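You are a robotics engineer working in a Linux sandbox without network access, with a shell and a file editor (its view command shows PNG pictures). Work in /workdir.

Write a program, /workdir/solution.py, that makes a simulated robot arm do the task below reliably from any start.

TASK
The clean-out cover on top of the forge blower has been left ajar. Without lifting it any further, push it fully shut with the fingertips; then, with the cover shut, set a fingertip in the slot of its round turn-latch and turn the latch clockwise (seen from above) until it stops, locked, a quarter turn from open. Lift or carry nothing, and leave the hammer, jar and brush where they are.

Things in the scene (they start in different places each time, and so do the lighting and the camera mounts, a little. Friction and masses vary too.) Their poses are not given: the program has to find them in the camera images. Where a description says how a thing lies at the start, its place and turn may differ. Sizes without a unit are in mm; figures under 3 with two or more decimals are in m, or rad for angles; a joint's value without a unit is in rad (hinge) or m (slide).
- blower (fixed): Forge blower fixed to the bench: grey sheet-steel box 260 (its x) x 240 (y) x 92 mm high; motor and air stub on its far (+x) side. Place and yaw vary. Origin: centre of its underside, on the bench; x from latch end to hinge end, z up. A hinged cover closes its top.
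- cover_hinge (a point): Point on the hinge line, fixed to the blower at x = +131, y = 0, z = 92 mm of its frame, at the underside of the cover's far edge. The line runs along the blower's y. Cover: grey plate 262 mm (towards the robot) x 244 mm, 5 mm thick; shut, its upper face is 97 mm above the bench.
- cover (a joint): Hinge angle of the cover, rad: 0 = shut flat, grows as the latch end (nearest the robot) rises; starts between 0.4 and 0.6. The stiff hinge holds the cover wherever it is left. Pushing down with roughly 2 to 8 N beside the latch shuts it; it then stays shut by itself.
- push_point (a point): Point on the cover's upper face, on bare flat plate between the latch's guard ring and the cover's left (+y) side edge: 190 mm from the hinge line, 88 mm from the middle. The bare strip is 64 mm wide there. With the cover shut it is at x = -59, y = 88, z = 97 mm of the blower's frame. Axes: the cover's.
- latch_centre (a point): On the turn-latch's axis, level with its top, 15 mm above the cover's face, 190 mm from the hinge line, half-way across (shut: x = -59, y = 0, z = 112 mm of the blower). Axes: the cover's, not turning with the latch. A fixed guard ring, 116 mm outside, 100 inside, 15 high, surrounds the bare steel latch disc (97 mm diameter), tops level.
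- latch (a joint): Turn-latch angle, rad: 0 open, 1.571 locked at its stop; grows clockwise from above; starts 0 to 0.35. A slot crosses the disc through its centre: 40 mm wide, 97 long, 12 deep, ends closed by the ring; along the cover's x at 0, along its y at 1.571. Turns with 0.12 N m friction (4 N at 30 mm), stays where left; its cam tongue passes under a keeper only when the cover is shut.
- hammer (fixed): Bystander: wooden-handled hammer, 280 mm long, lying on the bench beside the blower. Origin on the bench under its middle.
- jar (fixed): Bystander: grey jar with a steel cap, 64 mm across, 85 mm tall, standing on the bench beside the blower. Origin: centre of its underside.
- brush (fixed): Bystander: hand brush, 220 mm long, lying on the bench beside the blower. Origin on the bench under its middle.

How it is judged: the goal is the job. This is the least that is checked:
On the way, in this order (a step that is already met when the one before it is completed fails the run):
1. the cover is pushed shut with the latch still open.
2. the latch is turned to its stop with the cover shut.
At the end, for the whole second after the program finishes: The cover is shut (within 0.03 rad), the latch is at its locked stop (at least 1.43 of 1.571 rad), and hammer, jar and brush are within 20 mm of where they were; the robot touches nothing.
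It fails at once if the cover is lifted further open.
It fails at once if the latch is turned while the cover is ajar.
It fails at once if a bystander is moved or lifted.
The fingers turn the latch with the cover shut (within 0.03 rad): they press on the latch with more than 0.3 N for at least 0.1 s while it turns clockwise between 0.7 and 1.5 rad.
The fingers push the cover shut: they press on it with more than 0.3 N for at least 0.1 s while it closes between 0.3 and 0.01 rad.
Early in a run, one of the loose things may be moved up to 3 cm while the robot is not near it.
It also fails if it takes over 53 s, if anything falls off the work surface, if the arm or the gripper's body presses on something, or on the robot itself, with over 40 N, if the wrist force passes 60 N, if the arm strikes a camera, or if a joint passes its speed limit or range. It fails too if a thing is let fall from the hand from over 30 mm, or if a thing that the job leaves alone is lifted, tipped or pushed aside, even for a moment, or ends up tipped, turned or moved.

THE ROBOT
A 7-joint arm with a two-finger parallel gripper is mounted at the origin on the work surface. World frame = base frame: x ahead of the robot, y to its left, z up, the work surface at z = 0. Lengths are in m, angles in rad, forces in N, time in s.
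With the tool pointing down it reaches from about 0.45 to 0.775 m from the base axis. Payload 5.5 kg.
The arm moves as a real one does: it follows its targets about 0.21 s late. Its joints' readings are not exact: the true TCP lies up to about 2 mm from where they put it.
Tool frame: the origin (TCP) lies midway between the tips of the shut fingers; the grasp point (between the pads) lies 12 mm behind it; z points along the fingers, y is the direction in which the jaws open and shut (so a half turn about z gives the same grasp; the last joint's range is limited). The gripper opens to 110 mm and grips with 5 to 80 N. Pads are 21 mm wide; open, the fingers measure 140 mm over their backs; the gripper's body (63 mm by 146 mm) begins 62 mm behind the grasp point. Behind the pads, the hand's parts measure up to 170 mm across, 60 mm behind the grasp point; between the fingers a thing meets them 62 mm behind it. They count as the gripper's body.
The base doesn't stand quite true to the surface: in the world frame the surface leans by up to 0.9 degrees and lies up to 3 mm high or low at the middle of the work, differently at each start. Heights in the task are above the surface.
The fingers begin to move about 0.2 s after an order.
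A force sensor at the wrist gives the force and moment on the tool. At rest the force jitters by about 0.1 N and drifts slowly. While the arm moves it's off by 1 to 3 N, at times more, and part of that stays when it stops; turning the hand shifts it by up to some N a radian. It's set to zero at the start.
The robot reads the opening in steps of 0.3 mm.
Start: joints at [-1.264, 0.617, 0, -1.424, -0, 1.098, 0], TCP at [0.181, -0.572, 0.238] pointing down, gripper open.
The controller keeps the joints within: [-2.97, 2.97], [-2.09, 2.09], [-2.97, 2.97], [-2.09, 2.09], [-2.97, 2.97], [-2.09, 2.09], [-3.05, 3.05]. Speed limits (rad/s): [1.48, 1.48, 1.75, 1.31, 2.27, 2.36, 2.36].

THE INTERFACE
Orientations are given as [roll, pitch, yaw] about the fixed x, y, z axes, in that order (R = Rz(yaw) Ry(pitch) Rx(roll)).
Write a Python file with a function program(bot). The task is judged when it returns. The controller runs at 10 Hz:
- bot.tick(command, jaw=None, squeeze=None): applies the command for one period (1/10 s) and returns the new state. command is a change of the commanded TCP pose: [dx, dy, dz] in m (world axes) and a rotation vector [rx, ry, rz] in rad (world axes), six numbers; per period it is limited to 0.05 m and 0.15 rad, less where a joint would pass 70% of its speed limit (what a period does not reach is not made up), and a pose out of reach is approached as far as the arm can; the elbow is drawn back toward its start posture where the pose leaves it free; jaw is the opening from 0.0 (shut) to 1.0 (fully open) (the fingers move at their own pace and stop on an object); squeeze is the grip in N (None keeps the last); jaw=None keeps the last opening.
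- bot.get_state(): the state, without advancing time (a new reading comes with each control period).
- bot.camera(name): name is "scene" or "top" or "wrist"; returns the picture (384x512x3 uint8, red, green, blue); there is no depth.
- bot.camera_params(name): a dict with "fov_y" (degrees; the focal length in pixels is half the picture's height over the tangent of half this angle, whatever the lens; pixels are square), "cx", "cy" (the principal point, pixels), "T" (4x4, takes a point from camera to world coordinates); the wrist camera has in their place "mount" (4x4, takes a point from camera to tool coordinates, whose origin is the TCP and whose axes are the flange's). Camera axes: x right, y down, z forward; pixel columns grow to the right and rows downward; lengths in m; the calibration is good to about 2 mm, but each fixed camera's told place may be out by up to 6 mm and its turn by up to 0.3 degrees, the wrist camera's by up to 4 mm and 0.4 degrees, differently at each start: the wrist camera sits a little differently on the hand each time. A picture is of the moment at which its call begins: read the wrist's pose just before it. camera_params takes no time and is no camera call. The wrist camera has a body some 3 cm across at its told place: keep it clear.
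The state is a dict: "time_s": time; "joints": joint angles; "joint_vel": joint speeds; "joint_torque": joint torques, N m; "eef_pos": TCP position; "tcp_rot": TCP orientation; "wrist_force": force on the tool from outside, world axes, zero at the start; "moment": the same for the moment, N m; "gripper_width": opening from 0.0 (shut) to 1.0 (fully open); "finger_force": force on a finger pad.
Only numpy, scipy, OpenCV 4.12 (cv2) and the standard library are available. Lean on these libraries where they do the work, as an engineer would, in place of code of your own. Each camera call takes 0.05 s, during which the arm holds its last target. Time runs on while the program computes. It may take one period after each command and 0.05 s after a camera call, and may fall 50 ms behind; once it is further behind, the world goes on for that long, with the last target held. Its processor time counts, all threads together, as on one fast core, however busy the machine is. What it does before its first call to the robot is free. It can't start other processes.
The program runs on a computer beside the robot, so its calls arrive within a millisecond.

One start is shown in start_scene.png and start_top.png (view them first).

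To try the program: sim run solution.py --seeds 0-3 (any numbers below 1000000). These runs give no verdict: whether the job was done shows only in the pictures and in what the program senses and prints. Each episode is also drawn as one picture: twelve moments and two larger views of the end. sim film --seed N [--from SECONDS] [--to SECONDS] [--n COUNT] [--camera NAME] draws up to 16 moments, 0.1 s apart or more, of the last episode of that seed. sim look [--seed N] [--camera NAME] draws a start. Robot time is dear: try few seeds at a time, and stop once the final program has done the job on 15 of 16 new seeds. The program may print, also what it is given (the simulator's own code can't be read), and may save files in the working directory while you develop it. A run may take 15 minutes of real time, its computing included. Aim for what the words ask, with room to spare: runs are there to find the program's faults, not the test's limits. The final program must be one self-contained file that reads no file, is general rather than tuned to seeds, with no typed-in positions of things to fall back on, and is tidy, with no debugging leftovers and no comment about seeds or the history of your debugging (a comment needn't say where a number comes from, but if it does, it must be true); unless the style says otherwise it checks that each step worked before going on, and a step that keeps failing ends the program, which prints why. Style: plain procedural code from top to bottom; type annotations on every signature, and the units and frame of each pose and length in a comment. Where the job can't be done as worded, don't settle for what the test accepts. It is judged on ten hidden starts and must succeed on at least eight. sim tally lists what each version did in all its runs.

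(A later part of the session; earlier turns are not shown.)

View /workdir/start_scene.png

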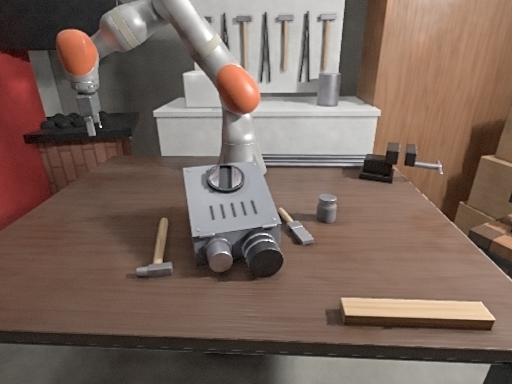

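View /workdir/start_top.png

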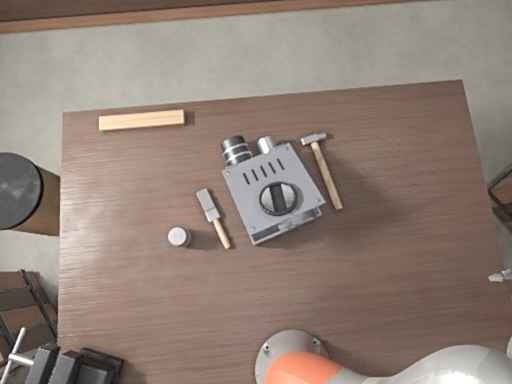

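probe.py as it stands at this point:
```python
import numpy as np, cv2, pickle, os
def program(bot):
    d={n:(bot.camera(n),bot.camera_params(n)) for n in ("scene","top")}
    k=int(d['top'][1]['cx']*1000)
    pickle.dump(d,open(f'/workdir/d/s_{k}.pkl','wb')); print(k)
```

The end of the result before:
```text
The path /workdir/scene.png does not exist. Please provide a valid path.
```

```bash
cd /workdir; rm d/*; sed -i "s/k=int(.*/k=len(os.listdir('\/workdir\/d')); k='%06d'%int(d['top'][1]['T'][0,3]*1e6)/" probe.py
sim run probe.py --seeds 0-11 | grep -v -e peaks -e printed | paste - -; ls d
python3 -c "
import cv2,numpy as np,pickle,glob
F=sorted(glob.glob('d/s_*.pkl'))
for n in ('top','scene'):
  I=[pickle.load(open(f,'rb'))[n][0][:,:,::-1] for f in F]
  cv2.imwrite(n+'.png',np.vstack([np.hstack(I[i:i+4]) for i in (0,4,8)]))"
```

View /workdir/top.png

View /workdir/scene.png

```text
seed 0: ran (1.4 s)	    312816
seed 1: ran (1.4 s)	    310849
seed 2: ran (1.4 s)	    303037
seed 3: ran (1.4 s)	    300412
seed 4: ran (1.4 s)	    307337
seed 5: ran (1.4 s)	    305289
seed 6: ran (1.4 s)	    345694
seed 7: ran (1.4 s)	    282935
seed 8: ran (1.4 s)	    333576
seed 9: ran (1.4 s)	    318268
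seed 10: ran (1.4 s)	    344922
seed 11: ran (1.4 s)	    294466
12 run	
s_282935.pkl
s_294466.pkl
s_300412.pkl
s_303037.pkl
s_305289.pkl
s_307337.pkl
s_310849.pkl
s_312816.pkl
s_318268.pkl
s_333576.pkl
s_344922.pkl
s_345694.pkl
```

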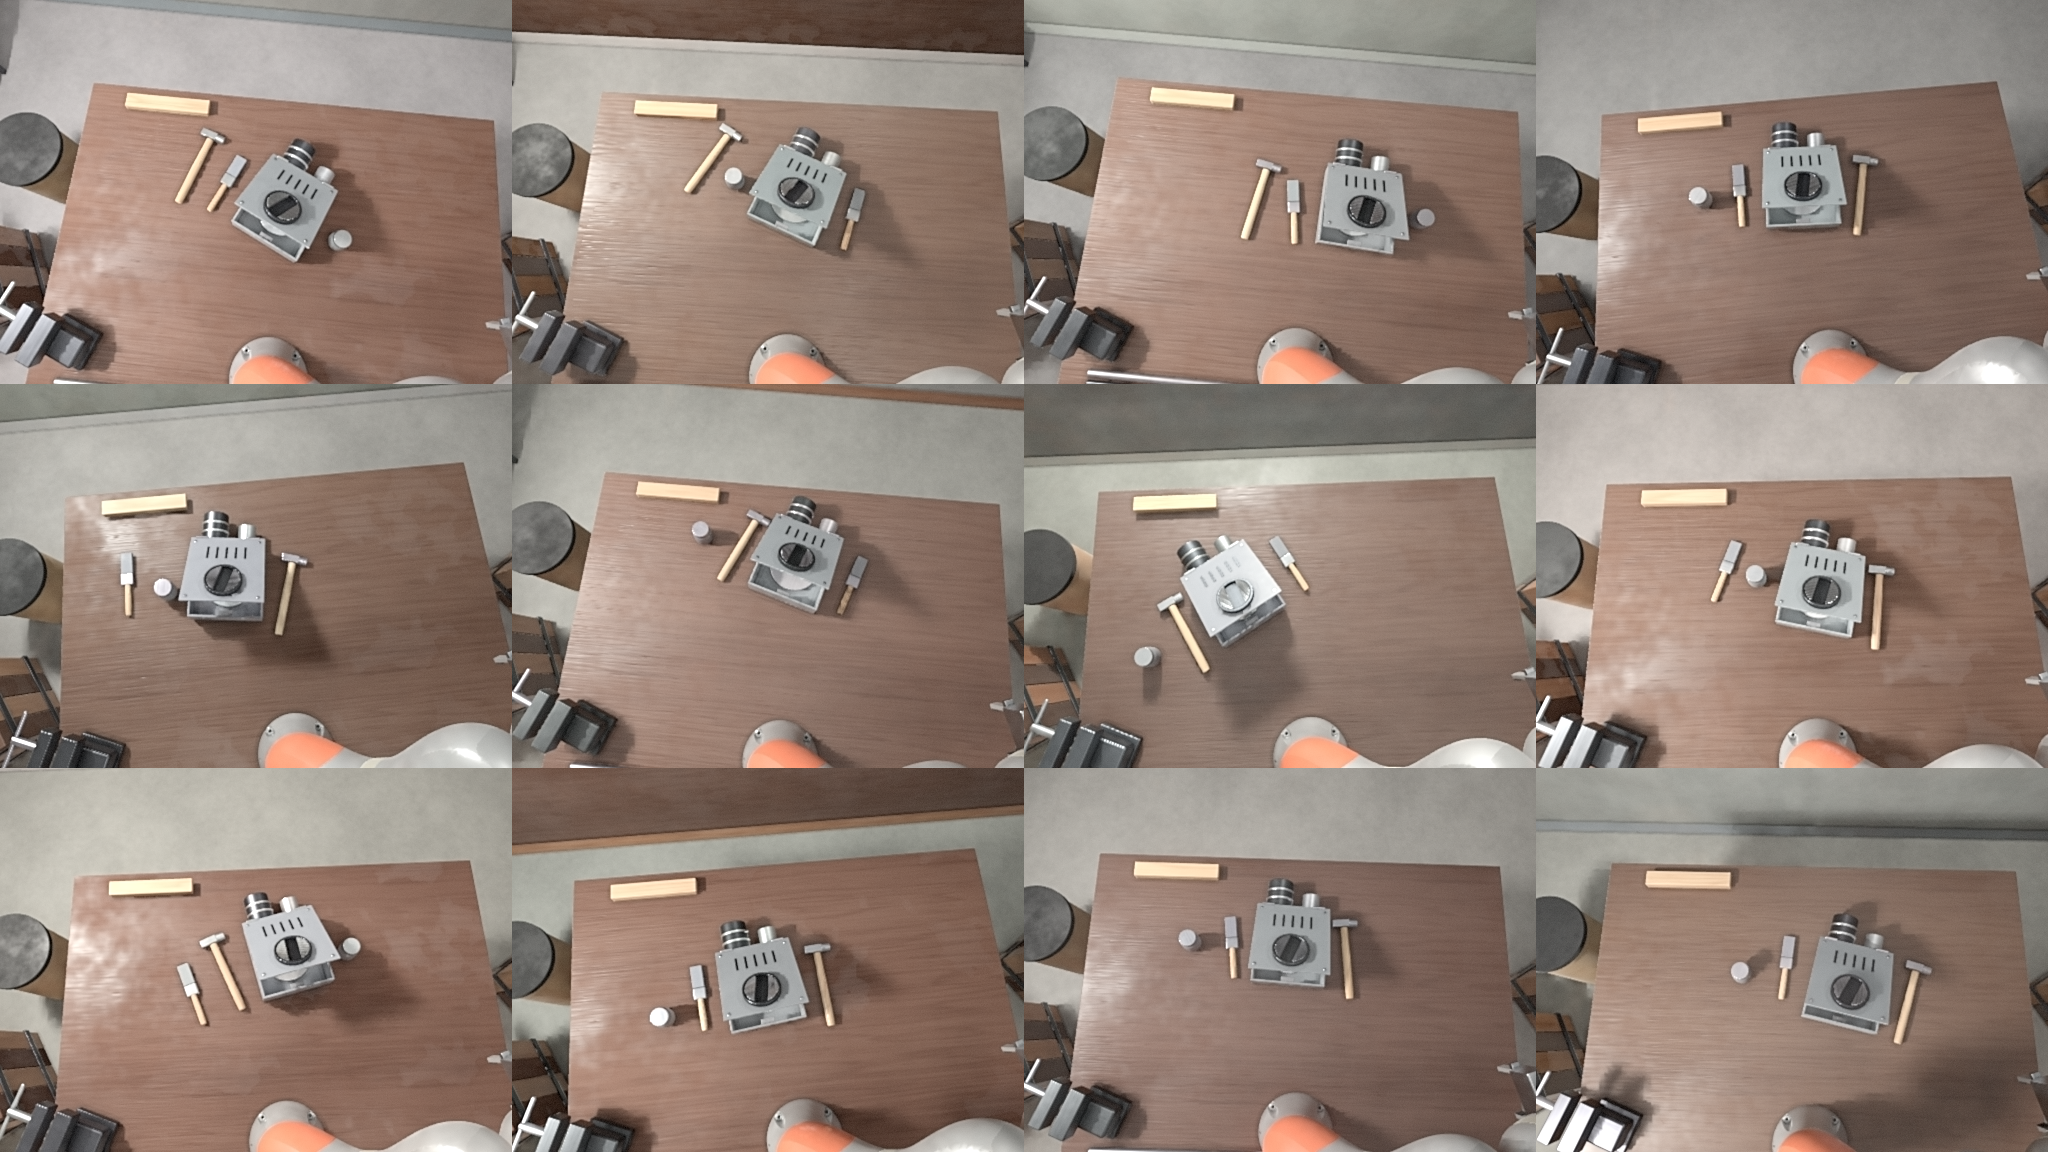

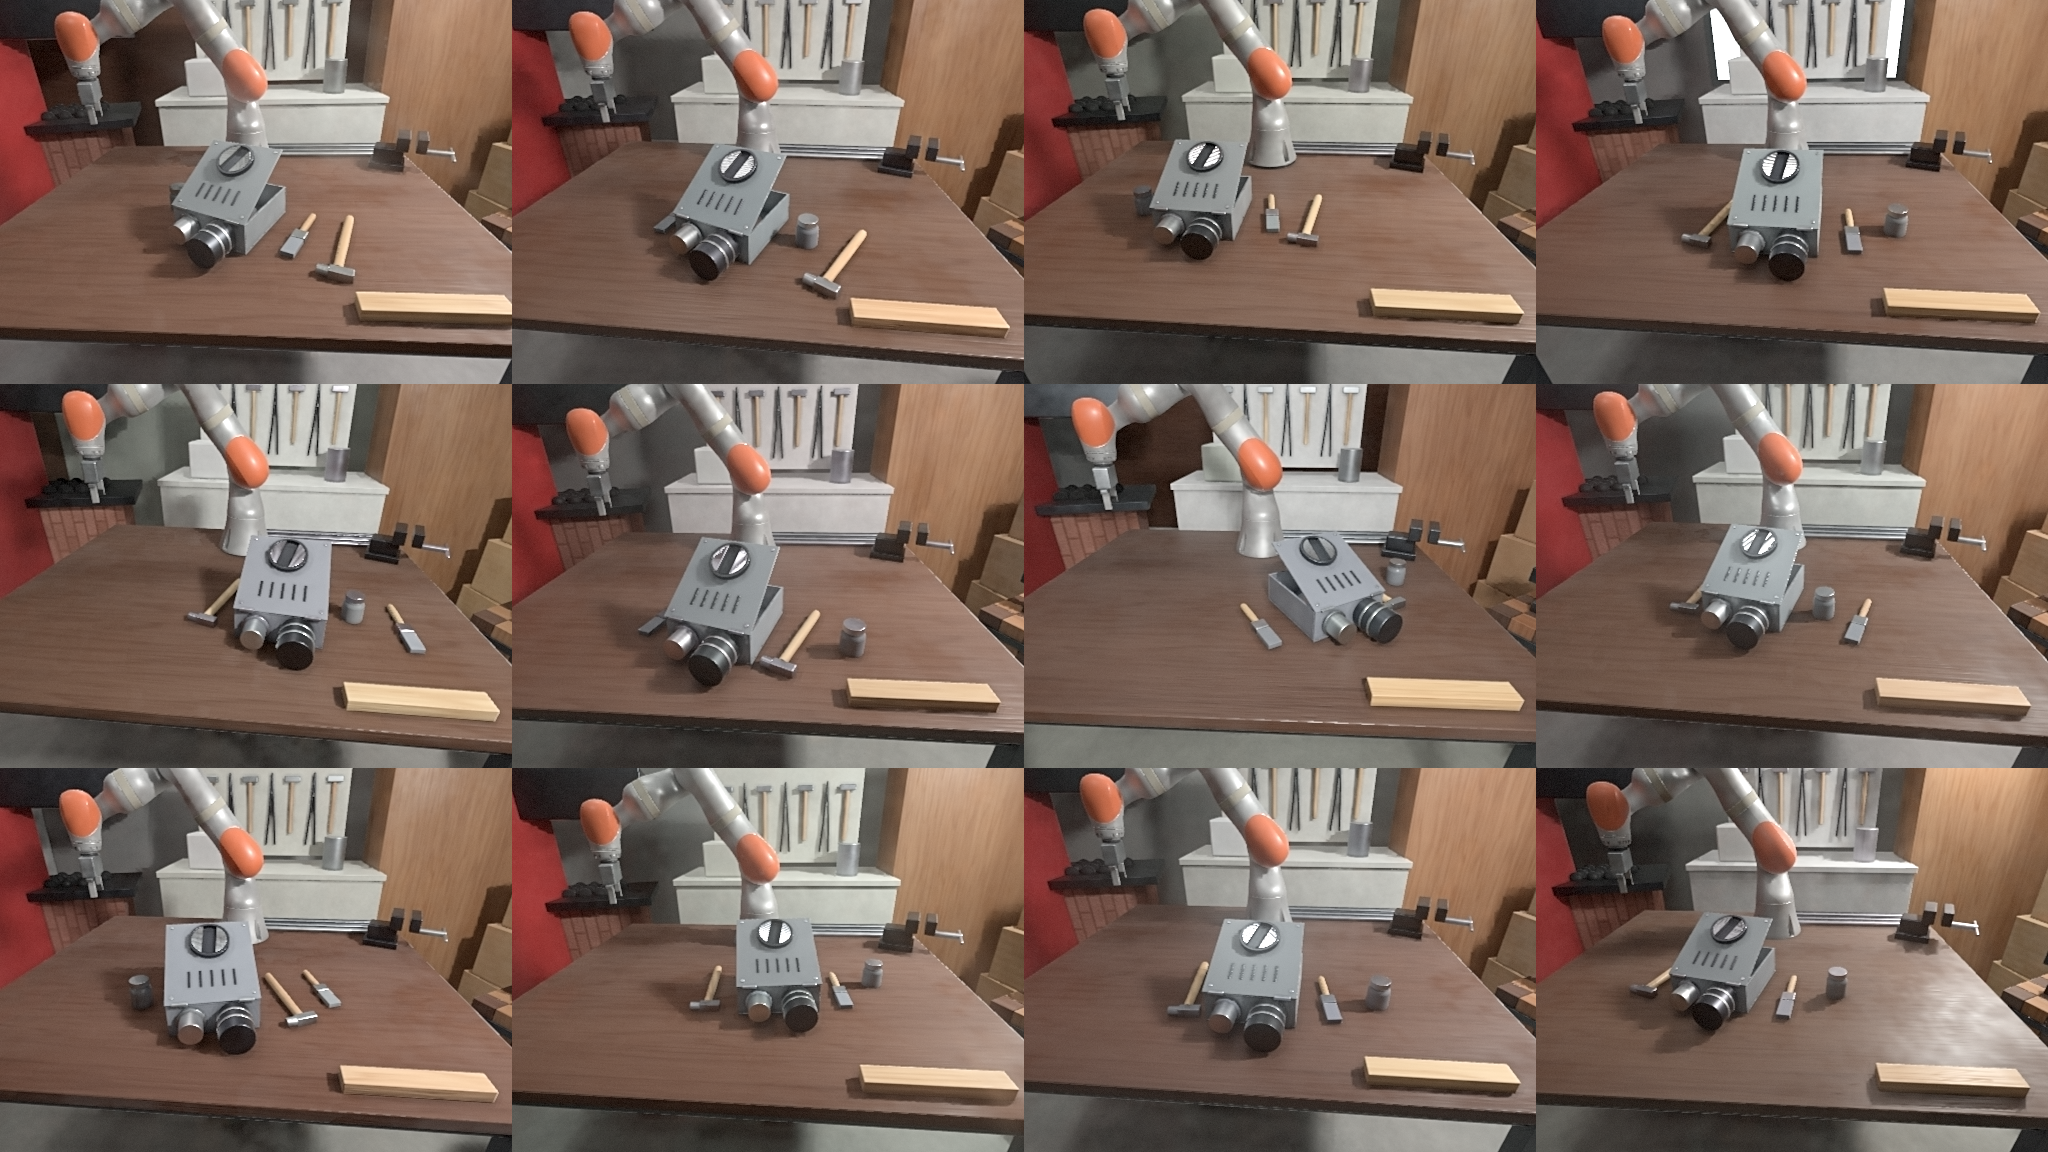

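```bash
cd /workdir; cat > vis.py <<'E'
import numpy as np, cv2
from scipy.ndimage import map_coordinates
from scipy.optimize import minimize
from scipy.spatial.transform import Rotation

def segment(a,b,n):
    a,b=np.array(a,float),np.array(b,float)
    p=a+(np.arange(n)[:,None]+.5)/n*(b-a)
    return np.stack([p,p+(b-a)/np.linalg.norm(b-a)*1e-3])
def circle(r,z,n):
    a=np.linspace(0,2*np.pi,n,endpoint=False); a=np.stack([a,a+1e-3/r])
    return np.stack([-.19+r*np.cos(a),r*np.sin(a),z+0*a],-1)
C=[(0,.122,.005),(-.262,.122,.005),(-.262,-.122,.005),(0,-.122,.005)]
def model(n): return np.concatenate([segment(C[i],C[i-1],n) for i in range(4)]+[circle(.058,.02,2*n)],1)
def to_world(pose,pts):
    pose=np.atleast_2d(pose)
    R=Rotation.from_euler('ZY',pose[:,3:5]).as_matrix()
    return np.einsum('kij,abj->kabi',R,pts,optimize=True)+pose[:,None,None,:3]
def view(img,par,T):
    f=192/np.tan(np.radians(par['fov_y']/2))
    K=np.array([[f,0,par['cx']],[0,f,par['cy']],[0,0,1]])
    lab=cv2.GaussianBlur(cv2.cvtColor(img,cv2.COLOR_RGB2LAB).astype(np.float32),(0,0),.7)*np.float32([1,3,3])
    gx,gy=cv2.Sobel(lab,-1,1,0,scale=1/8),cv2.Sobel(lab,-1,0,1,scale=1/8)
    xx,yy,xy=(gx*gx).sum(2),(gy*gy).sum(2),(gx*gy).sum(2)
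    m=np.sqrt(xx+yy)+1e-6
    w=1/(m*(m+15))
    return dict(P=K@np.linalg.inv(T)[:3],field=np.dstack([(yy-xx)*w,-2*xy*w]),img=img)
def blurred(v,s): return dict(v,field=cv2.GaussianBlur(v['field'],(0,0),s))
def project(v,w):
    q=w@v['P'][:,:3].T+v['P'][:,3]; return q[...,:2]/q[...,2:]
def score(views,pose,pts):
    w=to_world(pose,pts); s=0
    for v in views:
        uv=project(v,w); d=uv[:,1]-uv[:,0]; d/=np.linalg.norm(d,axis=-1,keepdims=True)
        f=[map_coordinates(v['field'][...,c],[uv[:,0,:,1],uv[:,0,:,0]],order=1) for c in (0,1)]
        s=s+(f[0]*(d[...,0]**2-d[...,1]**2)+f[1]*2*d[...,0]*d[...,1]).mean(1)
    return s/len(views)
def refine(views,pose,pts,free,sig):
    B=np.diag([.005,.005,.005,.03,.03])[free]
    for s in sig:
        V=[blurred(v,s) for v in views]
        r=minimize(lambda x:-score(V,pose+x@B,pts)[0],np.zeros(len(B)),method='Nelder-Mead',options=dict(initial_simplex=np.vstack([np.zeros(len(B)),np.eye(len(B))]),xatol=.03,fatol=1e-3))
        pose=pose+r.x@B
    return pose,-r.fun
def draw(v,pose,pts,z=3,r=110):
    uv=project(v,to_world(pose,pts))[0,0]
    I=cv2.resize(v['img'][:,:,::-1],None,fx=z,fy=z,interpolation=cv2.INTER_CUBIC)
    for p in uv: cv2.circle(I,tuple(np.round((p+.5)*z-.5).astype(int).tolist()),1,(0,255,0),-1)
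    return I if r is None else cv2.getRectSubPix(I,(r*z,r*z),tuple((uv.mean(0)*z).tolist()))
if __name__=='__main__':
    import glob,pickle,time
    out=[]
    for f in sorted(glob.glob('d/s_*.pkl')):
        d=pickle.load(open(f,'rb')); t=time.time()
        V=[view(d[n][0],d[n][1],d[n][1]['T']) for n in('top','scene')]
        G=np.stack(np.meshgrid(np.arange(.55,1.0,.015),np.arange(-.5,.5,.015),[.092],np.arange(-.8,.81,.1),[.5]),-1).reshape(-1,5)
        s=score([blurred(V[0],2.5)],G,model(8)); o=np.argsort(-s)[:200]
        G2=np.repeat(G[o],5,0); G2[:,4]=np.tile(np.linspace(.4,.6,5),len(o))
        s2=score([blurred(v,2.5) for v in V],G2,model(16)); o2=np.argsort(-s2)[:6]
        R=[refine(V,G2[i],model(20),[0,1,3,4],(2.5,1)) for i in o2]
        p,q=max(R,key=lambda r:r[1])
        print(f,p.round(3),np.round([r[1] for r in R],2),round(time.time()-t,2),[ (refine([v],p,model(20),[0,1,3,4],(1,.5))[0]-p).round(3) for v in V])
        out.append(np.hstack([draw(v,p,model(20),2,150) for v in V]))
    cv2.imwrite('m.png',np.vstack([np.hstack(out[i:i+3]) for i in range(0,12,3)]))
E
OMP_NUM_THREADS=1 python3 vis.py
python3 - <<'E'
import pickle,cv2,numpy as np
d=pickle.load(open('/workdir/d/s_310849.pkl','rb'))
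# straightness of long edges
for n,(a,b) in (('top',((0,80),(511,62))),('top',((80,108),(468,94))),('scene',((0,341),(511,344)))):
    g=cv2.GaussianBlur(d[n][0].astype(np.float32).mean(2),(0,0),1); gy=np.abs(cv2.Sobel(g,-1,0,1))
    xs=np.arange(a[0]+3,b[0]-3); y0=np.round(np.interp(xs,[a[0],b[0]],[a[1],b[1]])).astype(int)
    ys=np.array([y-3+np.argmax(gy[y-3:y+4,x]) for x,y in zip(xs,y0)])
    c=np.polyfit(xs-256,ys,2); print(n,c,c[0]*256**2,np.std(ys-np.polyval(c,xs-256)))
E
```

View /workdir/m.png

```text
d/s_282935.pkl [ 0.646 -0.057  0.092 -0.442  0.519] [0.4 0.4 0.4 0.4 0.4 0.4] 2.28 [array([ 0.003, -0.003,  0.   , -0.003, -0.024]), array([-0.002,  0.002,  0.   ,  0.004,  0.009])]
d/s_294466.pkl [ 0.689 -0.051  0.092 -0.379  0.531] [0.4 0.4 0.4 0.4 0.4 0.4] 1.13 [array([-0.003,  0.001,  0.   , -0.006,  0.019]), array([ 0.006, -0.001,  0.   ,  0.011,  0.014])]
d/s_300412.pkl [ 0.653 -0.172  0.092 -0.055  0.479] [0.4 0.4 0.4 0.4 0.4 0.4] 2.01 [array([-0.001, -0.005,  0.   , -0.012,  0.005]), array([ 0.006,  0.003,  0.   , -0.005,  0.02 ])]
d/s_303037.pkl [ 0.725  0.034  0.092 -0.039  0.516] [0.44 0.44 0.44 0.44 0.44 0.44] 2.07 [array([-0.   , -0.002,  0.   , -0.004,  0.009]), array([-0.001,  0.005,  0.   ,  0.018, -0.001])]
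d/s_305289.pkl [ 0.698  0.152  0.092 -0.121  0.498] [0.46 0.46 0.46 0.46 0.46 0.46] 0.87 [array([-0.   ,  0.   ,  0.   , -0.003,  0.006]), array([ 0.   ,  0.002,  0.   ,  0.016, -0.002])]
d/s_307337.pkl [ 0.753 -0.037  0.092 -0.298  0.607] [0.4 0.4 0.4 0.4 0.4 0.4] 1.09 [array([ 0.002, -0.001,  0.   , -0.005, -0.032]), array([-0.001,  0.001,  0.   ,  0.006,  0.006])]
d/s_310849.pkl [0.639 0.309 0.092 0.552 0.41 ] [0.33 0.33 0.33 0.33 0.33 0.33] 0.83 [array([-0.004,  0.   ,  0.   , -0.004,  0.039]), array([ 0.012, -0.011,  0.   , -0.018,  0.014])]
d/s_312816.pkl [ 0.651 -0.05   0.092 -0.224  0.543] [0.38 0.38 0.38 0.38 0.38 0.38] 1.03 [array([ 0.006, -0.   ,  0.   ,  0.005, -0.051]), array([-0.014, -0.001,  0.   ,  0.015, -0.012])]
d/s_318268.pkl [0.733 0.004 0.092 0.231 0.548] [0.46 0.46 0.46 0.46 0.46 0.46] 0.91 [array([ 0.   , -0.001,  0.   , -0.009,  0.009]), array([-0.003,  0.   ,  0.   ,  0.005, -0.005])]
d/s_333576.pkl [0.625 0.115 0.092 0.128 0.489] [0.39 0.39 0.39 0.39 0.39 0.39] 2.56 [array([-0.001, -0.002,  0.   , -0.004,  0.004]), array([0.01 , 0.003, 0.   , 0.005, 0.021])]
d/s_344922.pkl [ 0.734  0.027  0.092 -0.059  0.415] [0.38 0.38 0.38 0.38 0.38 0.38] 0.86 [array([-0.   , -0.002,  0.   ,  0.   , -0.   ]), array([0.003, 0.008, 0.   , 0.013, 0.011])]
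d/s_345694.pkl [ 0.629 -0.139  0.092 -0.209  0.435] [0.41 0.41 0.41 0.41 0.41 0.41] 1.2 [array([ 0.003, -0.002,  0.   , -0.005, -0.029]), array([0.003, 0.002, 0.   , 0.002, 0.016])]
top [ 8.97352343e-07 -3.73236149e-02  7.35495455e+01] 0.05880888314020132 0.2965101881327787
top [-1.96096558e-05 -3.96882152e-02  1.01260997e+02] -1.2851384057650863 0.917873178574399
scene [2.58302533e-05 3.81703704e-03 3.42371678e+02] 1.6928114779063512 2.085596206927728
```

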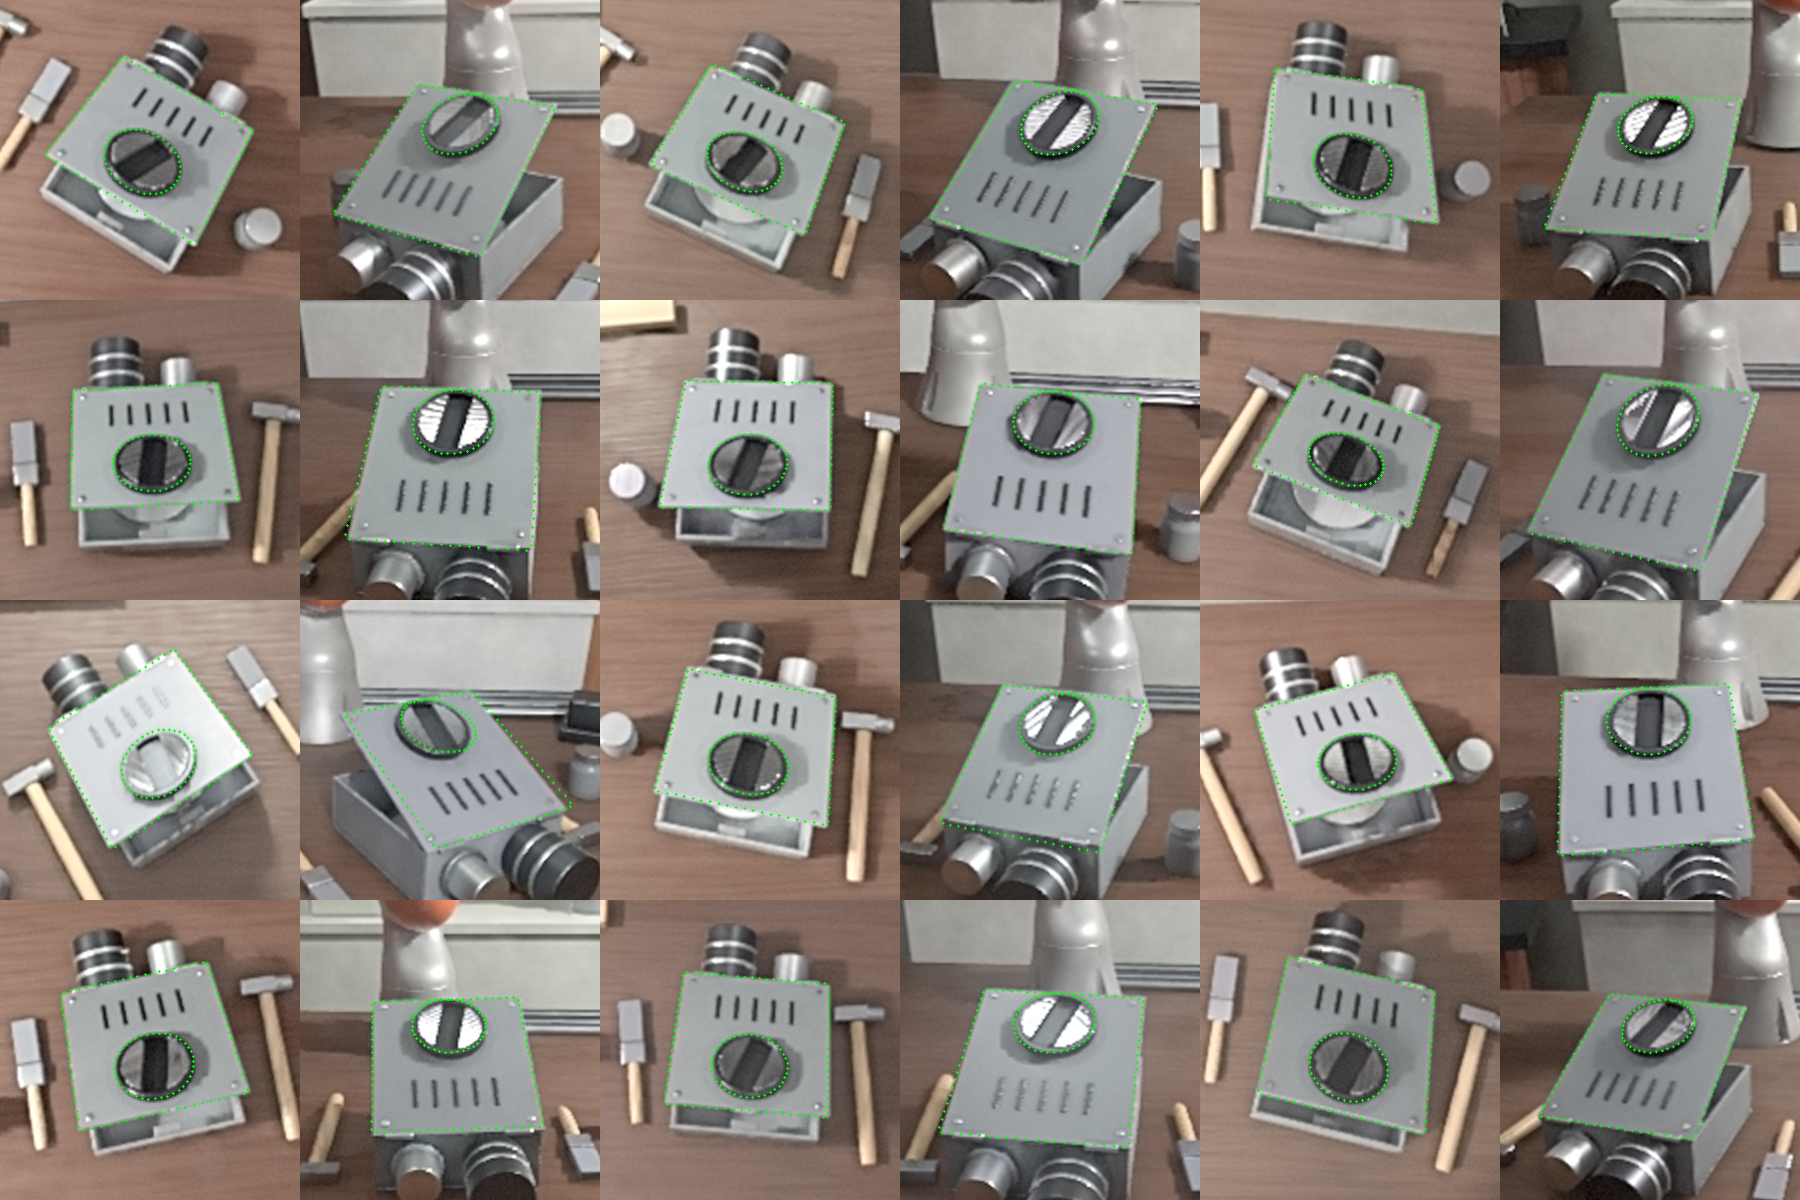

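```bash
cd /workdir; cat > solution.py <<'E'
"""Push the forge blower's cover shut, then lock its turn-latch with the shut fingertips.

Lengths are in m, angles in rad, forces in N, times in s. The frames are
  world: the robot's base frame, z up;
  cover: origin in the middle of the hinge line, x from latch to hinge, z out of the upper face;
  tool:  origin at the TCP, z along the fingers, y along the jaws' travel.
A "cover pose" is [x, y, z of the cover's origin (m, world), yaw (rad, world), hinge angle (rad)].
A "wire" is a set of edge samples, 2 x N x 3 (m, cover frame): N points, and for each a second
point 1 mm further along its edge.
A "view" is a picture ready for matching: (3 x 4 projection from world to pixels, edge field).
"""
from typing import Any

import cv2
import numpy as np
from scipy.ndimage import map_coordinates
from scipy.optimize import minimize
from scipy.spatial.transform import Rotation

View = tuple[np.ndarray, np.ndarray]

# The blower.
HINGE_HEIGHT = 0.092                            # m above the bench
COVER_LENGTH = 0.262                            # m along the cover's x
COVER_HALF_WIDTH = 0.122                        # m along the cover's y
COVER_FACE = 0.005                              # m, z of the upper face, cover frame
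PUSH_POINT = np.array([-0.190, 0.088, 0.005])   # m, cover frame
LATCH_CENTRE = np.array([-0.190, 0.0, 0.020])   # m, cover frame
RING_OUTER, RING_INNER = 0.058, 0.050           # m, radii about the latch's axis
SLOT_HALF_WIDTH, SLOT_DEPTH = 0.020, 0.012      # m
LOCKED = np.pi / 2                              # rad, latch angle at the stop

# The motions.
PERIOD = 0.1                                    # s
TRAVEL_HEIGHT = 0.31                            # m, world z of the TCP, above the open cover
TIP_HALF_LENGTH = 0.0145                        # m, shut fingertips along the tool's y
PUSH_TILT = 0.2                                 # rad, hand leant towards the hinge, for reach
TIP_RADIUS = 0.024                              # m, latch's axis to the TCP while turning
TIP_LEAD = 0.26                                 # rad the hand turns before meeting the slot's wall
LOOK_HEIGHT = 0.085                             # m, TCP above the latch for a wrist picture
LOOK_OFFSET = 0.040                             # m, latch's axis to the TCP then, along the tool's x
SHUT_FORCE = 14.0                               # N, well over the hinge's resistance
FLOOR_FORCE = 4.0                               # N, fingertips on the slot's floor
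STOP_FORCE = 11.0                               # N, well over the latch's friction
MAX_FORCE = 30.0                                # N in any direction, ends a guarded move
UP = np.array([0.0, 0.0, 1.0])                  # world
ATTEMPTS = 2


class StepFailed(Exception):
    """A step did not work and the program cannot go on."""


# ---------------------------------------------------------------- geometry

def to_world(covers: np.ndarray, points: np.ndarray) -> np.ndarray:
    """Points (m, cover frame) in the world (m), for each of K cover poses: K x the points' shape."""
    covers = np.atleast_2d(covers)
    turns = Rotation.from_euler("ZY", covers[:, 3:]).as_matrix()
    moved = points.reshape(-1, 3) @ turns.transpose(0, 2, 1) + covers[:, None, :3]
    return moved.reshape(len(covers), *points.shape)


def heading(yaw: float) -> np.ndarray:
    """Level unit vector at a yaw (rad) in the frame the yaw is given in."""
    return np.array([np.cos(yaw), np.sin(yaw), 0.0])


def hand_rotation(yaw: float, tilt: float = 0.0) -> Rotation:
    """Tool orientation (world): fingers down, jaws' travel along yaw (rad), leant that way by tilt (rad)."""
    return Rotation.from_euler("ZYZX", [yaw, tilt, 0, 0][:3] if False else None) if False else (
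        Rotation.from_euler("ZY", [yaw, tilt]) * Rotation.from_euler("xz", [np.pi, -np.pi / 2]))


def line_wire(start: np.ndarray, end: np.ndarray, count: int) -> np.ndarray:
    """Wire of a straight edge between two points (m, cover frame)."""
    points = np.linspace(start, end, 2 * count + 1)[1::2]
    return np.stack([points, points + 0.001 * (end - start) / np.linalg.norm(end - start)])


def ring_wire(radius: float, count: int) -> np.ndarray:
    """Wire of a circle of this radius (m) about the latch's axis, level with the latch's top."""
    angles = np.linspace(0, 2 * np.pi, count, endpoint=False) + np.array([[0.0], [0.001 / radius]])
    return LATCH_CENTRE + radius * np.stack([np.cos(angles), np.sin(angles), 0 * angles], axis=-1)


def cover_wire(count: int) -> np.ndarray:
    """Wire of the cover's outline, count samples a side, and of the guard ring's outer edge."""
    corners = np.array([[0, 1, 1], [-1, 1, 1], [-1, -1, 1], [0, -1, 1]]) * [
        COVER_LENGTH, COVER_HALF_WIDTH, COVER_FACE]  # m, cover frame
    sides = [line_wire(corners[i - 1], corners[i], count) for i in range(4)]
    return np.concatenate(sides + [ring_wire(RING_OUTER, 2 * count)], axis=1)


def slot_wire(latch: float) -> np.ndarray:
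    """Wire of the slot's two upper edges at a latch angle (rad, clockwise)."""
    along = 2 * SLOT_HALF_WIDTH * heading(-latch)           # m, cover frame
    across = SLOT_HALF_WIDTH * heading(np.pi / 2 - latch)   # m, cover frame
    middles = LATCH_CENTRE + across, LATCH_CENTRE - across
    return np.concatenate([line_wire(m - along, m + along, 30) for m in middles], axis=1)


# ---------------------------------------------------------------- vision

def take_view(bot: Any, name: str) -> View:
    """Take a picture. Its edge field holds cos and sin of twice each edge's direction, times a
    strength that saturates at 1 so that glare does not outweigh faint edges."""
    params = bot.camera_params(name)
    if name == "wrist":
        position, rotation = tool_pose(bot)
        tool_to_world = np.eye(4)
        tool_to_world[:3, :3], tool_to_world[:3, 3] = rotation.as_matrix(), position
        camera_to_world = tool_to_world @ params["mount"]
    else:
        camera_to_world = params["T"]
    picture = bot.camera(name)
    focal = picture.shape[0] / 2 / np.tan(np.radians(params["fov_y"]) / 2)  # pixels
    intrinsics = np.array([[focal, 0, params["cx"]], [0, focal, params["cy"]], [0, 0, 1]])

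    lab = cv2.cvtColor(picture, cv2.COLOR_RGB2LAB) * np.float32([1, 3, 3])
    lab = cv2.GaussianBlur(lab, (0, 0), 0.7)
    gx, gy = cv2.Sobel(lab, -1, 1, 0, scale=1 / 8), cv2.Sobel(lab, -1, 0, 1, scale=1 / 8)
    xx, yy, xy = (gx * gx).sum(axis=2), (gy * gy).sum(axis=2), (gx * gy).sum(axis=2)
    contrast = np.sqrt(xx + yy) + 1e-6
    field = np.dstack([yy - xx, -2 * xy]) / (contrast * (contrast + 15))[..., None]
    return intrinsics @ np.linalg.inv(camera_to_world)[:3], field


def blur(views: list[View], sigma: float) -> list[View]:
    """The views with their edges widened by sigma (pixels)."""
    return [(projection, cv2.GaussianBlur(field, (0, 0), sigma)) for projection, field in views]


def match(views: list[View], covers: np.ndarray, wire: np.ndarray) -> np.ndarray:
    """For each cover pose, how well the wire lies along edges in the views: 0 by chance, at most 1."""
    points = to_world(covers, wire)  # m, world
    scores = []
    for projection, field in views:
        seen = points @ projection[:, :3].T + projection[:, 3]
        pixels = seen[..., :2] / seen[..., 2:]
        step = pixels[:, 1] - pixels[:, 0]
        twice = 2 * np.arctan2(step[..., 1], step[..., 0])
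        where = [pixels[:, 0, :, 1], pixels[:, 0, :, 0]]
        cos, sin = (map_coordinates(field[..., i], where, order=1) for i in range(2))
        scores.append((cos * np.cos(twice) + sin * np.sin(twice)).mean(axis=1))
    return np.mean(scores, axis=0)


def refine(views: list[View], cover: np.ndarray, wire: np.ndarray, free: list[int],
           sigmas: list[float]) -> tuple[np.ndarray, float]:
    """Adjust the free entries of a cover pose for the best match, on ever sharper edges."""
    steps = np.diag([0.005, 0.005, 0.005, 0.03, 0.03])[free]  # m and rad, as in a cover pose
    simplex = np.vstack([np.zeros(len(free)), np.eye(len(free))])
    for sigma in sigmas:
        soft = blur(views, sigma)
        fit = minimize(lambda x: -match(soft, cover + x @ steps, wire)[0], simplex[0],
                       method="Nelder-Mead", options={"initial_simplex": simplex, "xatol": 0.03})
        cover = cover + fit.x @ steps
    return cover, -fit.fun


def grid(*axes: Any) -> np.ndarray:
    """Every combination of the values on the axes, one to a row."""
    return np.stack(np.meshgrid(*axes), axis=-1).reshape(-1, len(axes))


def find_cover(bot: Any) -> np.ndarray:
    """Cover pose of the ajar cover from the two fixed cameras, searching all the arm's front."""
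    for _ in range(ATTEMPTS):
        views = [take_view(bot, "top"), take_view(bot, "scene")]
        soft = blur(views, 2.5)
        covers = grid(np.arange(0.5, 1.0, 0.015), np.arange(-0.55, 0.55, 0.015), [HINGE_HEIGHT],
                      np.arange(-1.0, 1.01, 0.1), [0.5])
        covers = covers[np.argsort(-match(soft[:1], covers, cover_wire(6)))[:300]]
        covers = np.concatenate([covers + [0, 0, 0, 0, d] for d in np.linspace(-0.1, 0.1, 5)])
        covers = covers[np.argsort(-match(soft, covers, cover_wire(16)))[:3]]
        fits = [refine(views, cover, cover_wire(20), [0, 1, 3, 4], [2.5, 1.0]) for cover in covers]
        cover, score = max(fits, key=lambda fit: fit[1])
        print(f"cover: pose {cover.round(3)}, match {score:.2f}")
        if score > 0.2 and 0.3 < cover[4] < 0.7:
            return cover
    raise StepFailed("the ajar cover was not found in the fixed cameras' pictures")


def fit_latch(view: View, cover: np.ndarray) -> tuple[np.ndarray, float, float]:
    """From a wrist view: the shut cover's pose, the latch angle (rad) and the poorer one's match."""
    wire = np.concatenate([cover_wire(30), ring_wire(RING_INNER, 60)], axis=1)
    shifts = np.arange(-0.024, 0.0241, 0.002)  # m, world
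    covers = cover + grid(shifts, shifts, [-0.006, 0, 0.006], [0], [0])
    start = covers[np.argmax(match(blur([view], 3.0), covers, wire))]
    seen, ring_score = refine([view], start, wire, [0, 1, 2, 3], [3.0, 1.2])
    soft = blur([view], 2.0)
    angles = np.arange(-0.7, np.pi - 0.7, 0.01)  # rad, latch angles
    scores = [match(soft, seen, slot_wire(angle))[0] for angle in angles]
    print(f"DBG {(seen - cover).round(4)} {ring_score:.2f} {max(scores):.2f}")
    seen[2] = cover[2]  # the height found by touch is kept
    return seen, float(angles[np.argmax(scores)]), min(ring_score, max(scores))


# ---------------------------------------------------------------- motion

def tool_pose(bot: Any) -> tuple[np.ndarray, Rotation]:
    """Measured TCP position (m, world) and orientation (world)."""
    state = bot.get_state()
    return np.array(state["eef_pos"]), Rotation.from_euler("xyz", state["tcp_rot"])


def wrist_force(bot: Any) -> np.ndarray:
    """Force on the tool (N, world axes), with the sensor's offset."""
    return np.array(bot.get_state()["wrist_force"])


def settle(bot: Any) -> None:
    """Hold the target until the arm has caught up with it."""
    for tick in range(10):
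        state = bot.tick(np.zeros(6))
        if tick >= 2 and np.abs(state["joint_vel"]).max() < 0.015:
            return


def move_to(bot: Any, position: np.ndarray, rotation: Rotation) -> None:
    """Move through free space to a TCP pose (m, world), sweeping round the base, and check arrival."""
    for _ in range(3):
        start, start_rotation = tool_pose(bot)
        turn = (rotation * start_rotation.inv()).as_rotvec()  # rad, world axes
        distance, angle = np.linalg.norm(position - start), np.linalg.norm(turn)
        if distance < 0.0015 and angle < 0.01:
            return
        duration = max(distance / 0.3, np.sqrt(distance / 0.15), angle / 0.8, 0.2)  # s
        shares = (1 - np.cos(np.linspace(0, np.pi, int(duration / PERIOD) + 2))) / 2
        ends = np.array([start, position])
        radii, bearings = cv2.cartToPolar(ends[:, 0], ends[:, 1])
        radius, bearing, z = (np.interp(shares, [0, 1], pair) for pair in (
            np.hypot(ends[:, 0], ends[:, 1]), np.arctan2(ends[:, 1], ends[:, 0]), ends[:, 2]))
        path = np.column_stack([radius * np.cos(bearing), radius * np.sin(bearing), z])  # m, world
        for step, share in zip(np.diff(path, axis=0), np.diff(shares)):
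            bot.tick(np.r_[step, share * turn])
        settle(bot)
    if np.linalg.norm(position - tool_pose(bot)[0]) > 0.004:
        raise StepFailed(f"the arm could not reach {position.round(3)}")


def shift(bot: Any, offset: np.ndarray, ticks: int) -> None:
    """Shift the commanded TCP by an offset (m, world) and let the arm settle."""
    for _ in range(ticks):
        bot.tick(np.r_[offset / ticks, 0, 0, 0])
    settle(bot)


def press_along(bot: Any, path: np.ndarray, limit: float) -> bool:
    """Follow a path, one row a period: TCP x, y, z (m, world) and hand yaw (rad, world). Stop, and
    return True, once the force against the motion passes the limit (N)."""
    zero = wrist_force(bot)
    for step in np.diff(path, axis=0):
        bot.tick(np.r_[step[:3], 0, 0, step[3]])
        force = wrist_force(bot) - zero
        if -force @ step[:3] > limit * np.linalg.norm(step[:3]) or np.linalg.norm(force) > MAX_FORCE:
            return True
    return False


def ramp(start: float, slow_from: float, end: float, fast: float, slow: float) -> np.ndarray:
    """Values a period apart from start to end, changing at the fast rate (per s), then the slow."""
    way = np.sign(end - start) * PERIOD
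    return np.r_[np.arange(start, slow_from, way * fast), np.arange(slow_from, end, way * slow)]
E
python3 - <<'E'
s=open('/workdir/solution.py').read()
a=s.index('    return Rotation.from_euler("ZYZX"'); b=s.index('def line_wire')
s=s[:a]+'    return Rotation.from_euler("ZY", [yaw, tilt]) * Rotation.from_euler("xz", [np.pi, -np.pi / 2])\n\n\n'+s[b:]
s=s.replace("        radii, bearings = cv2.cartToPolar(ends[:, 0], ends[:, 1])\n","")
s+='''

# ---------------------------------------------------------------- the job

def go_above_cover(bot: Any, cover: np.ndarray) -> None:
    """Shut the fingers and bring them over the push point, clear of everything."""
    bot.tick(np.zeros(6), jaw=0.0, squeeze=40.0)
    position, rotation = tool_pose(bot)
    move_to(bot, np.r_[position[:2], TRAVEL_HEIGHT], rotation)
    above = np.r_[to_world(cover, PUSH_POINT)[0, :2], TRAVEL_HEIGHT]  # m, world
    move_to(bot, above, hand_rotation(cover[3], PUSH_TILT))
    if bot.get_state()["gripper_width"] > 0.03:
        raise StepFailed("the fingers did not shut")


def shut_cover(bot: Any, cover: np.ndarray) -> np.ndarray:
    """Press the push point round the hinge until it stops; return the shut cover's pose."""
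    for _ in range(ATTEMPTS):
        angles = ramp(cover[4] + 0.2, 0.07, -0.09, fast=0.22, slow=0.04)  # rad, hinge angles
        arc = to_world(grid(*cover[:4], angles), PUSH_POINT)               # m, world
        move_to(bot, arc[0], hand_rotation(cover[3], PUSH_TILT))
        stopped = press_along(bot, np.column_stack([arc, 0 * angles]), SHUT_FORCE)
        settle(bot)
        face = tool_pose(bot)[0][2] - TIP_HALF_LENGTH * np.sin(PUSH_TILT)  # m, world z
        excess = face - COVER_FACE - cover[2]                              # m over the shut height
        print(f"push: {'stopped' if stopped else 'no stop'} {1000 * excess:+.1f} mm from the shut height")
        shift(bot, 0.04 * UP, 4)
        if stopped and abs(excess) < 0.012:
            return np.r_[cover[:2], cover[2] + excess, cover[3], 0.0]
    raise StepFailed("the cover did not come to a firm stop at its shut height")


def look_at_latch(bot: Any, cover: np.ndarray, yaw: float) -> tuple[np.ndarray, float]:
    """With the hand at a yaw (rad, world), see the shut cover's pose and the latch angle (rad)."""
    for attempt in range(ATTEMPTS):
        rotation = hand_rotation(yaw - 0.4 * attempt)
        centre = to_world(cover, LATCH_CENTRE)[0]  # m, world
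        move_to(bot, centre + rotation.apply([LOOK_OFFSET, 0, -LOOK_HEIGHT]), rotation)
        seen, latch, score = fit_latch(take_view(bot, "wrist"), cover)
        print(f"latch: angle {latch:.2f}, match {score:.2f}")
        if score > 0.1:
            return seen, latch
    raise StepFailed("the latch was not recognised in the wrist camera's pictures")


def enter_slot(bot: Any, cover: np.ndarray, latch: float) -> bool:
    """Lower the fingertips into the slot's far end; True if they found its floor and hover over it."""
    yaw = cover[3] - latch                                               # rad, world
    top = to_world(cover, LATCH_CENTRE)[0] + TIP_RADIUS * heading(yaw)   # m, world
    heights = ramp(0.012, 0.004, -SLOT_DEPTH - 0.008, fast=0.02, slow=0.009)  # m over the latch's top
    move_to(bot, top + heights[0] * UP, hand_rotation(yaw))
    touched = press_along(bot, np.column_stack([top + np.outer(heights, UP), 0 * heights]), FLOOR_FORCE)
    depth = top[2] - tool_pose(bot)[0][2]                                # m below the latch's top
    print(f"slot: {'touch' if touched else 'no touch'} {1000 * depth:.1f} mm below the latch's top")
    shift(bot, 0.005 * UP, 1)
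    return touched and depth > SLOT_DEPTH / 2


def turn_latch(bot: Any, cover: np.ndarray, latch: float) -> bool:
    """Swing the hand clockwise about the latch's axis; True if it met a firm stop."""
    at_stop = LOCKED + TIP_LEAD  # rad, clockwise from the cover's x
    yaws = cover[3] - ramp(latch, at_stop - 0.25, at_stop + 0.4, fast=0.5, slow=0.15)  # rad, world
    path = np.array([np.r_[TIP_RADIUS * heading(yaw), yaw] for yaw in yaws])
    stopped = press_along(bot, path, STOP_FORCE)
    for _ in range(2):
        bot.tick(np.zeros(6))
    along = tool_pose(bot)[1].apply([0, -1, 0])  # world, from the latch's axis to the fingertips
    print(f"turn: {'stopped' if stopped else 'no stop'} with the hand at {cover[3] - np.arctan2(along[1], along[0]):.2f} rad")
    shift(bot, 0.005 * np.cross(UP, along), 2)
    return stopped


def lock_latch(bot: Any, cover: np.ndarray) -> None:
    """Turn the latch until it is both felt and seen at its stop; end with the hand clear above it."""
    cover, latch = look_at_latch(bot, cover, cover[3])
    for _ in range(ATTEMPTS):
        entered = enter_slot(bot, cover, latch)
        stopped = entered and turn_latch(bot, cover, latch)
        shift(bot, 0.03 * UP, 3)
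        cover, latch = look_at_latch(bot, cover, cover[3] - (LOCKED if entered else latch))
        if stopped and abs(latch - LOCKED) < 0.08:
            return
    raise StepFailed(f"the latch was not confirmed at its stop; last seen at {latch:.2f} rad")


def program(bot: Any) -> None:
    """Find the cover, push it shut, lock the latch."""
    try:
        cover = find_cover(bot)
        go_above_cover(bot, cover)
        cover = shut_cover(bot, cover)
        lock_latch(bot, cover)
        print("done: cover shut, latch locked")
    except StepFailed as failure:
        print(f"giving up: {failure}")
'''
open('/workdir/solution.py','w').write(s)
E
cat > wrap.txt <<'E'

import pickle
_program=program
class Log:
    def __init__(s,b): s.b=b; s.log=[]; s.pics=[]
    def tick(s,c,**k):
        st=s.b.tick(c,**k); s.log.append((np.array(c),st)); return st
    def get_state(s): return s.b.get_state()
    def camera_params(s,n): return s.b.camera_params(n)
    def camera(s,n):
        st=s.b.get_state(); p=s.b.camera(n); s.pics.append((n,p,s.b.camera_params(n),st)); return p
def program(bot):
    L=Log(bot); k='%06d'%int(bot.camera_params('top')['T'][0,3]*1e6)
    try: _program(L)
    finally: pickle.dump((L.log,L.pics),open(f'/workdir/d/r_{k}.pkl','wb')); print(k)
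E
python3 -c "
from solution import *
print(hand_rotation(0).as_matrix().round(2), hand_rotation(0,.2).as_matrix().round(2))
s=Rotation.from_euler('xyz',[3.14159,0,1.8776])
for y in (-.5,0,.2,.4,.6): print(y,(hand_rotation(y,.2)*s.inv()).as_rotvec())"
```

```text
[[ 0. -1. -0.]
 [-1. -0. -0.]
 [ 0.  0. -1.]] [[ 0.   -0.98 -0.2 ]
 [-1.   -0.    0.  ]
 [-0.    0.2  -0.98]]
-0.5 [ 0.25247937 -0.02446519  2.32525641]
0 [0.28312342 0.04377557 2.8218281 ]
0.2 [0.29376028 0.07607472 3.02011647]
0.4 [-0.28587144 -0.10545466 -3.03359816]
0.6 [-0.25850757 -0.12595978 -2.83532641]
```

```bash
cd /workdir; python3 - <<'E'
s=open('solution.py').read()
s=s.replace('''    position, rotation = tool_pose(bot)
    move_to(bot, np.r_[position[:2], TRAVEL_HEIGHT], rotation)
''','''    x, y, _ = tool_pose(bot)[0]  # m, world
    move_to(bot, np.array([x, y, TRAVEL_HEIGHT]), hand_rotation(np.arctan2(y, x)))
''')
open('solution.py','w').write(s)
E
cat solution.py wrap.txt > dev.py; sim run dev.py --seeds 1; ls pics
```

```text
seed 1: ran (41.11 s, 1.86 s of it while the program computed)
  peaks (forces smoothed over 0.04 s; joint_speed as a share of its limit): {'wrist_N': 44.64, 'joint_speed': 0.51}
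  printed:
    cover: pose [0.639 0.309 0.092 0.552 0.41 ], match 0.34
    push: stopped +1.1 mm from the shut height
    DBG [ 0.0007 -0.0123 -0.0019 -0.0105  0.    ] 0.31 0.44
    latch: angle 0.10, match 0.31
    slot: touch 11.8 mm below the latch's top
    turn: stopped with the hand at 1.58 rad
    DBG [-0.0019  0.0065 -0.0007  0.0001  0.    ] 0.33 0.46
    latch: angle 1.43, match 0.33
    slot: touch 11.8 mm below the latch's top
    turn: stopped with the hand at 1.84 rad
    DBG [-0.0002 -0.0001 -0.0006 -0.0003  0.    ] 0.32 0.46
    latch: angle 1.57, match 0.32
    done: cover shut, latch locked
    310849
seed 1 drawn, picture: /workdir/pics/film_26_1.png
1 run
film_26_1.png
look_1.png
look_2.png
look_3.png
look_4.png
look_5.png
look_6.png
look_7.png
```

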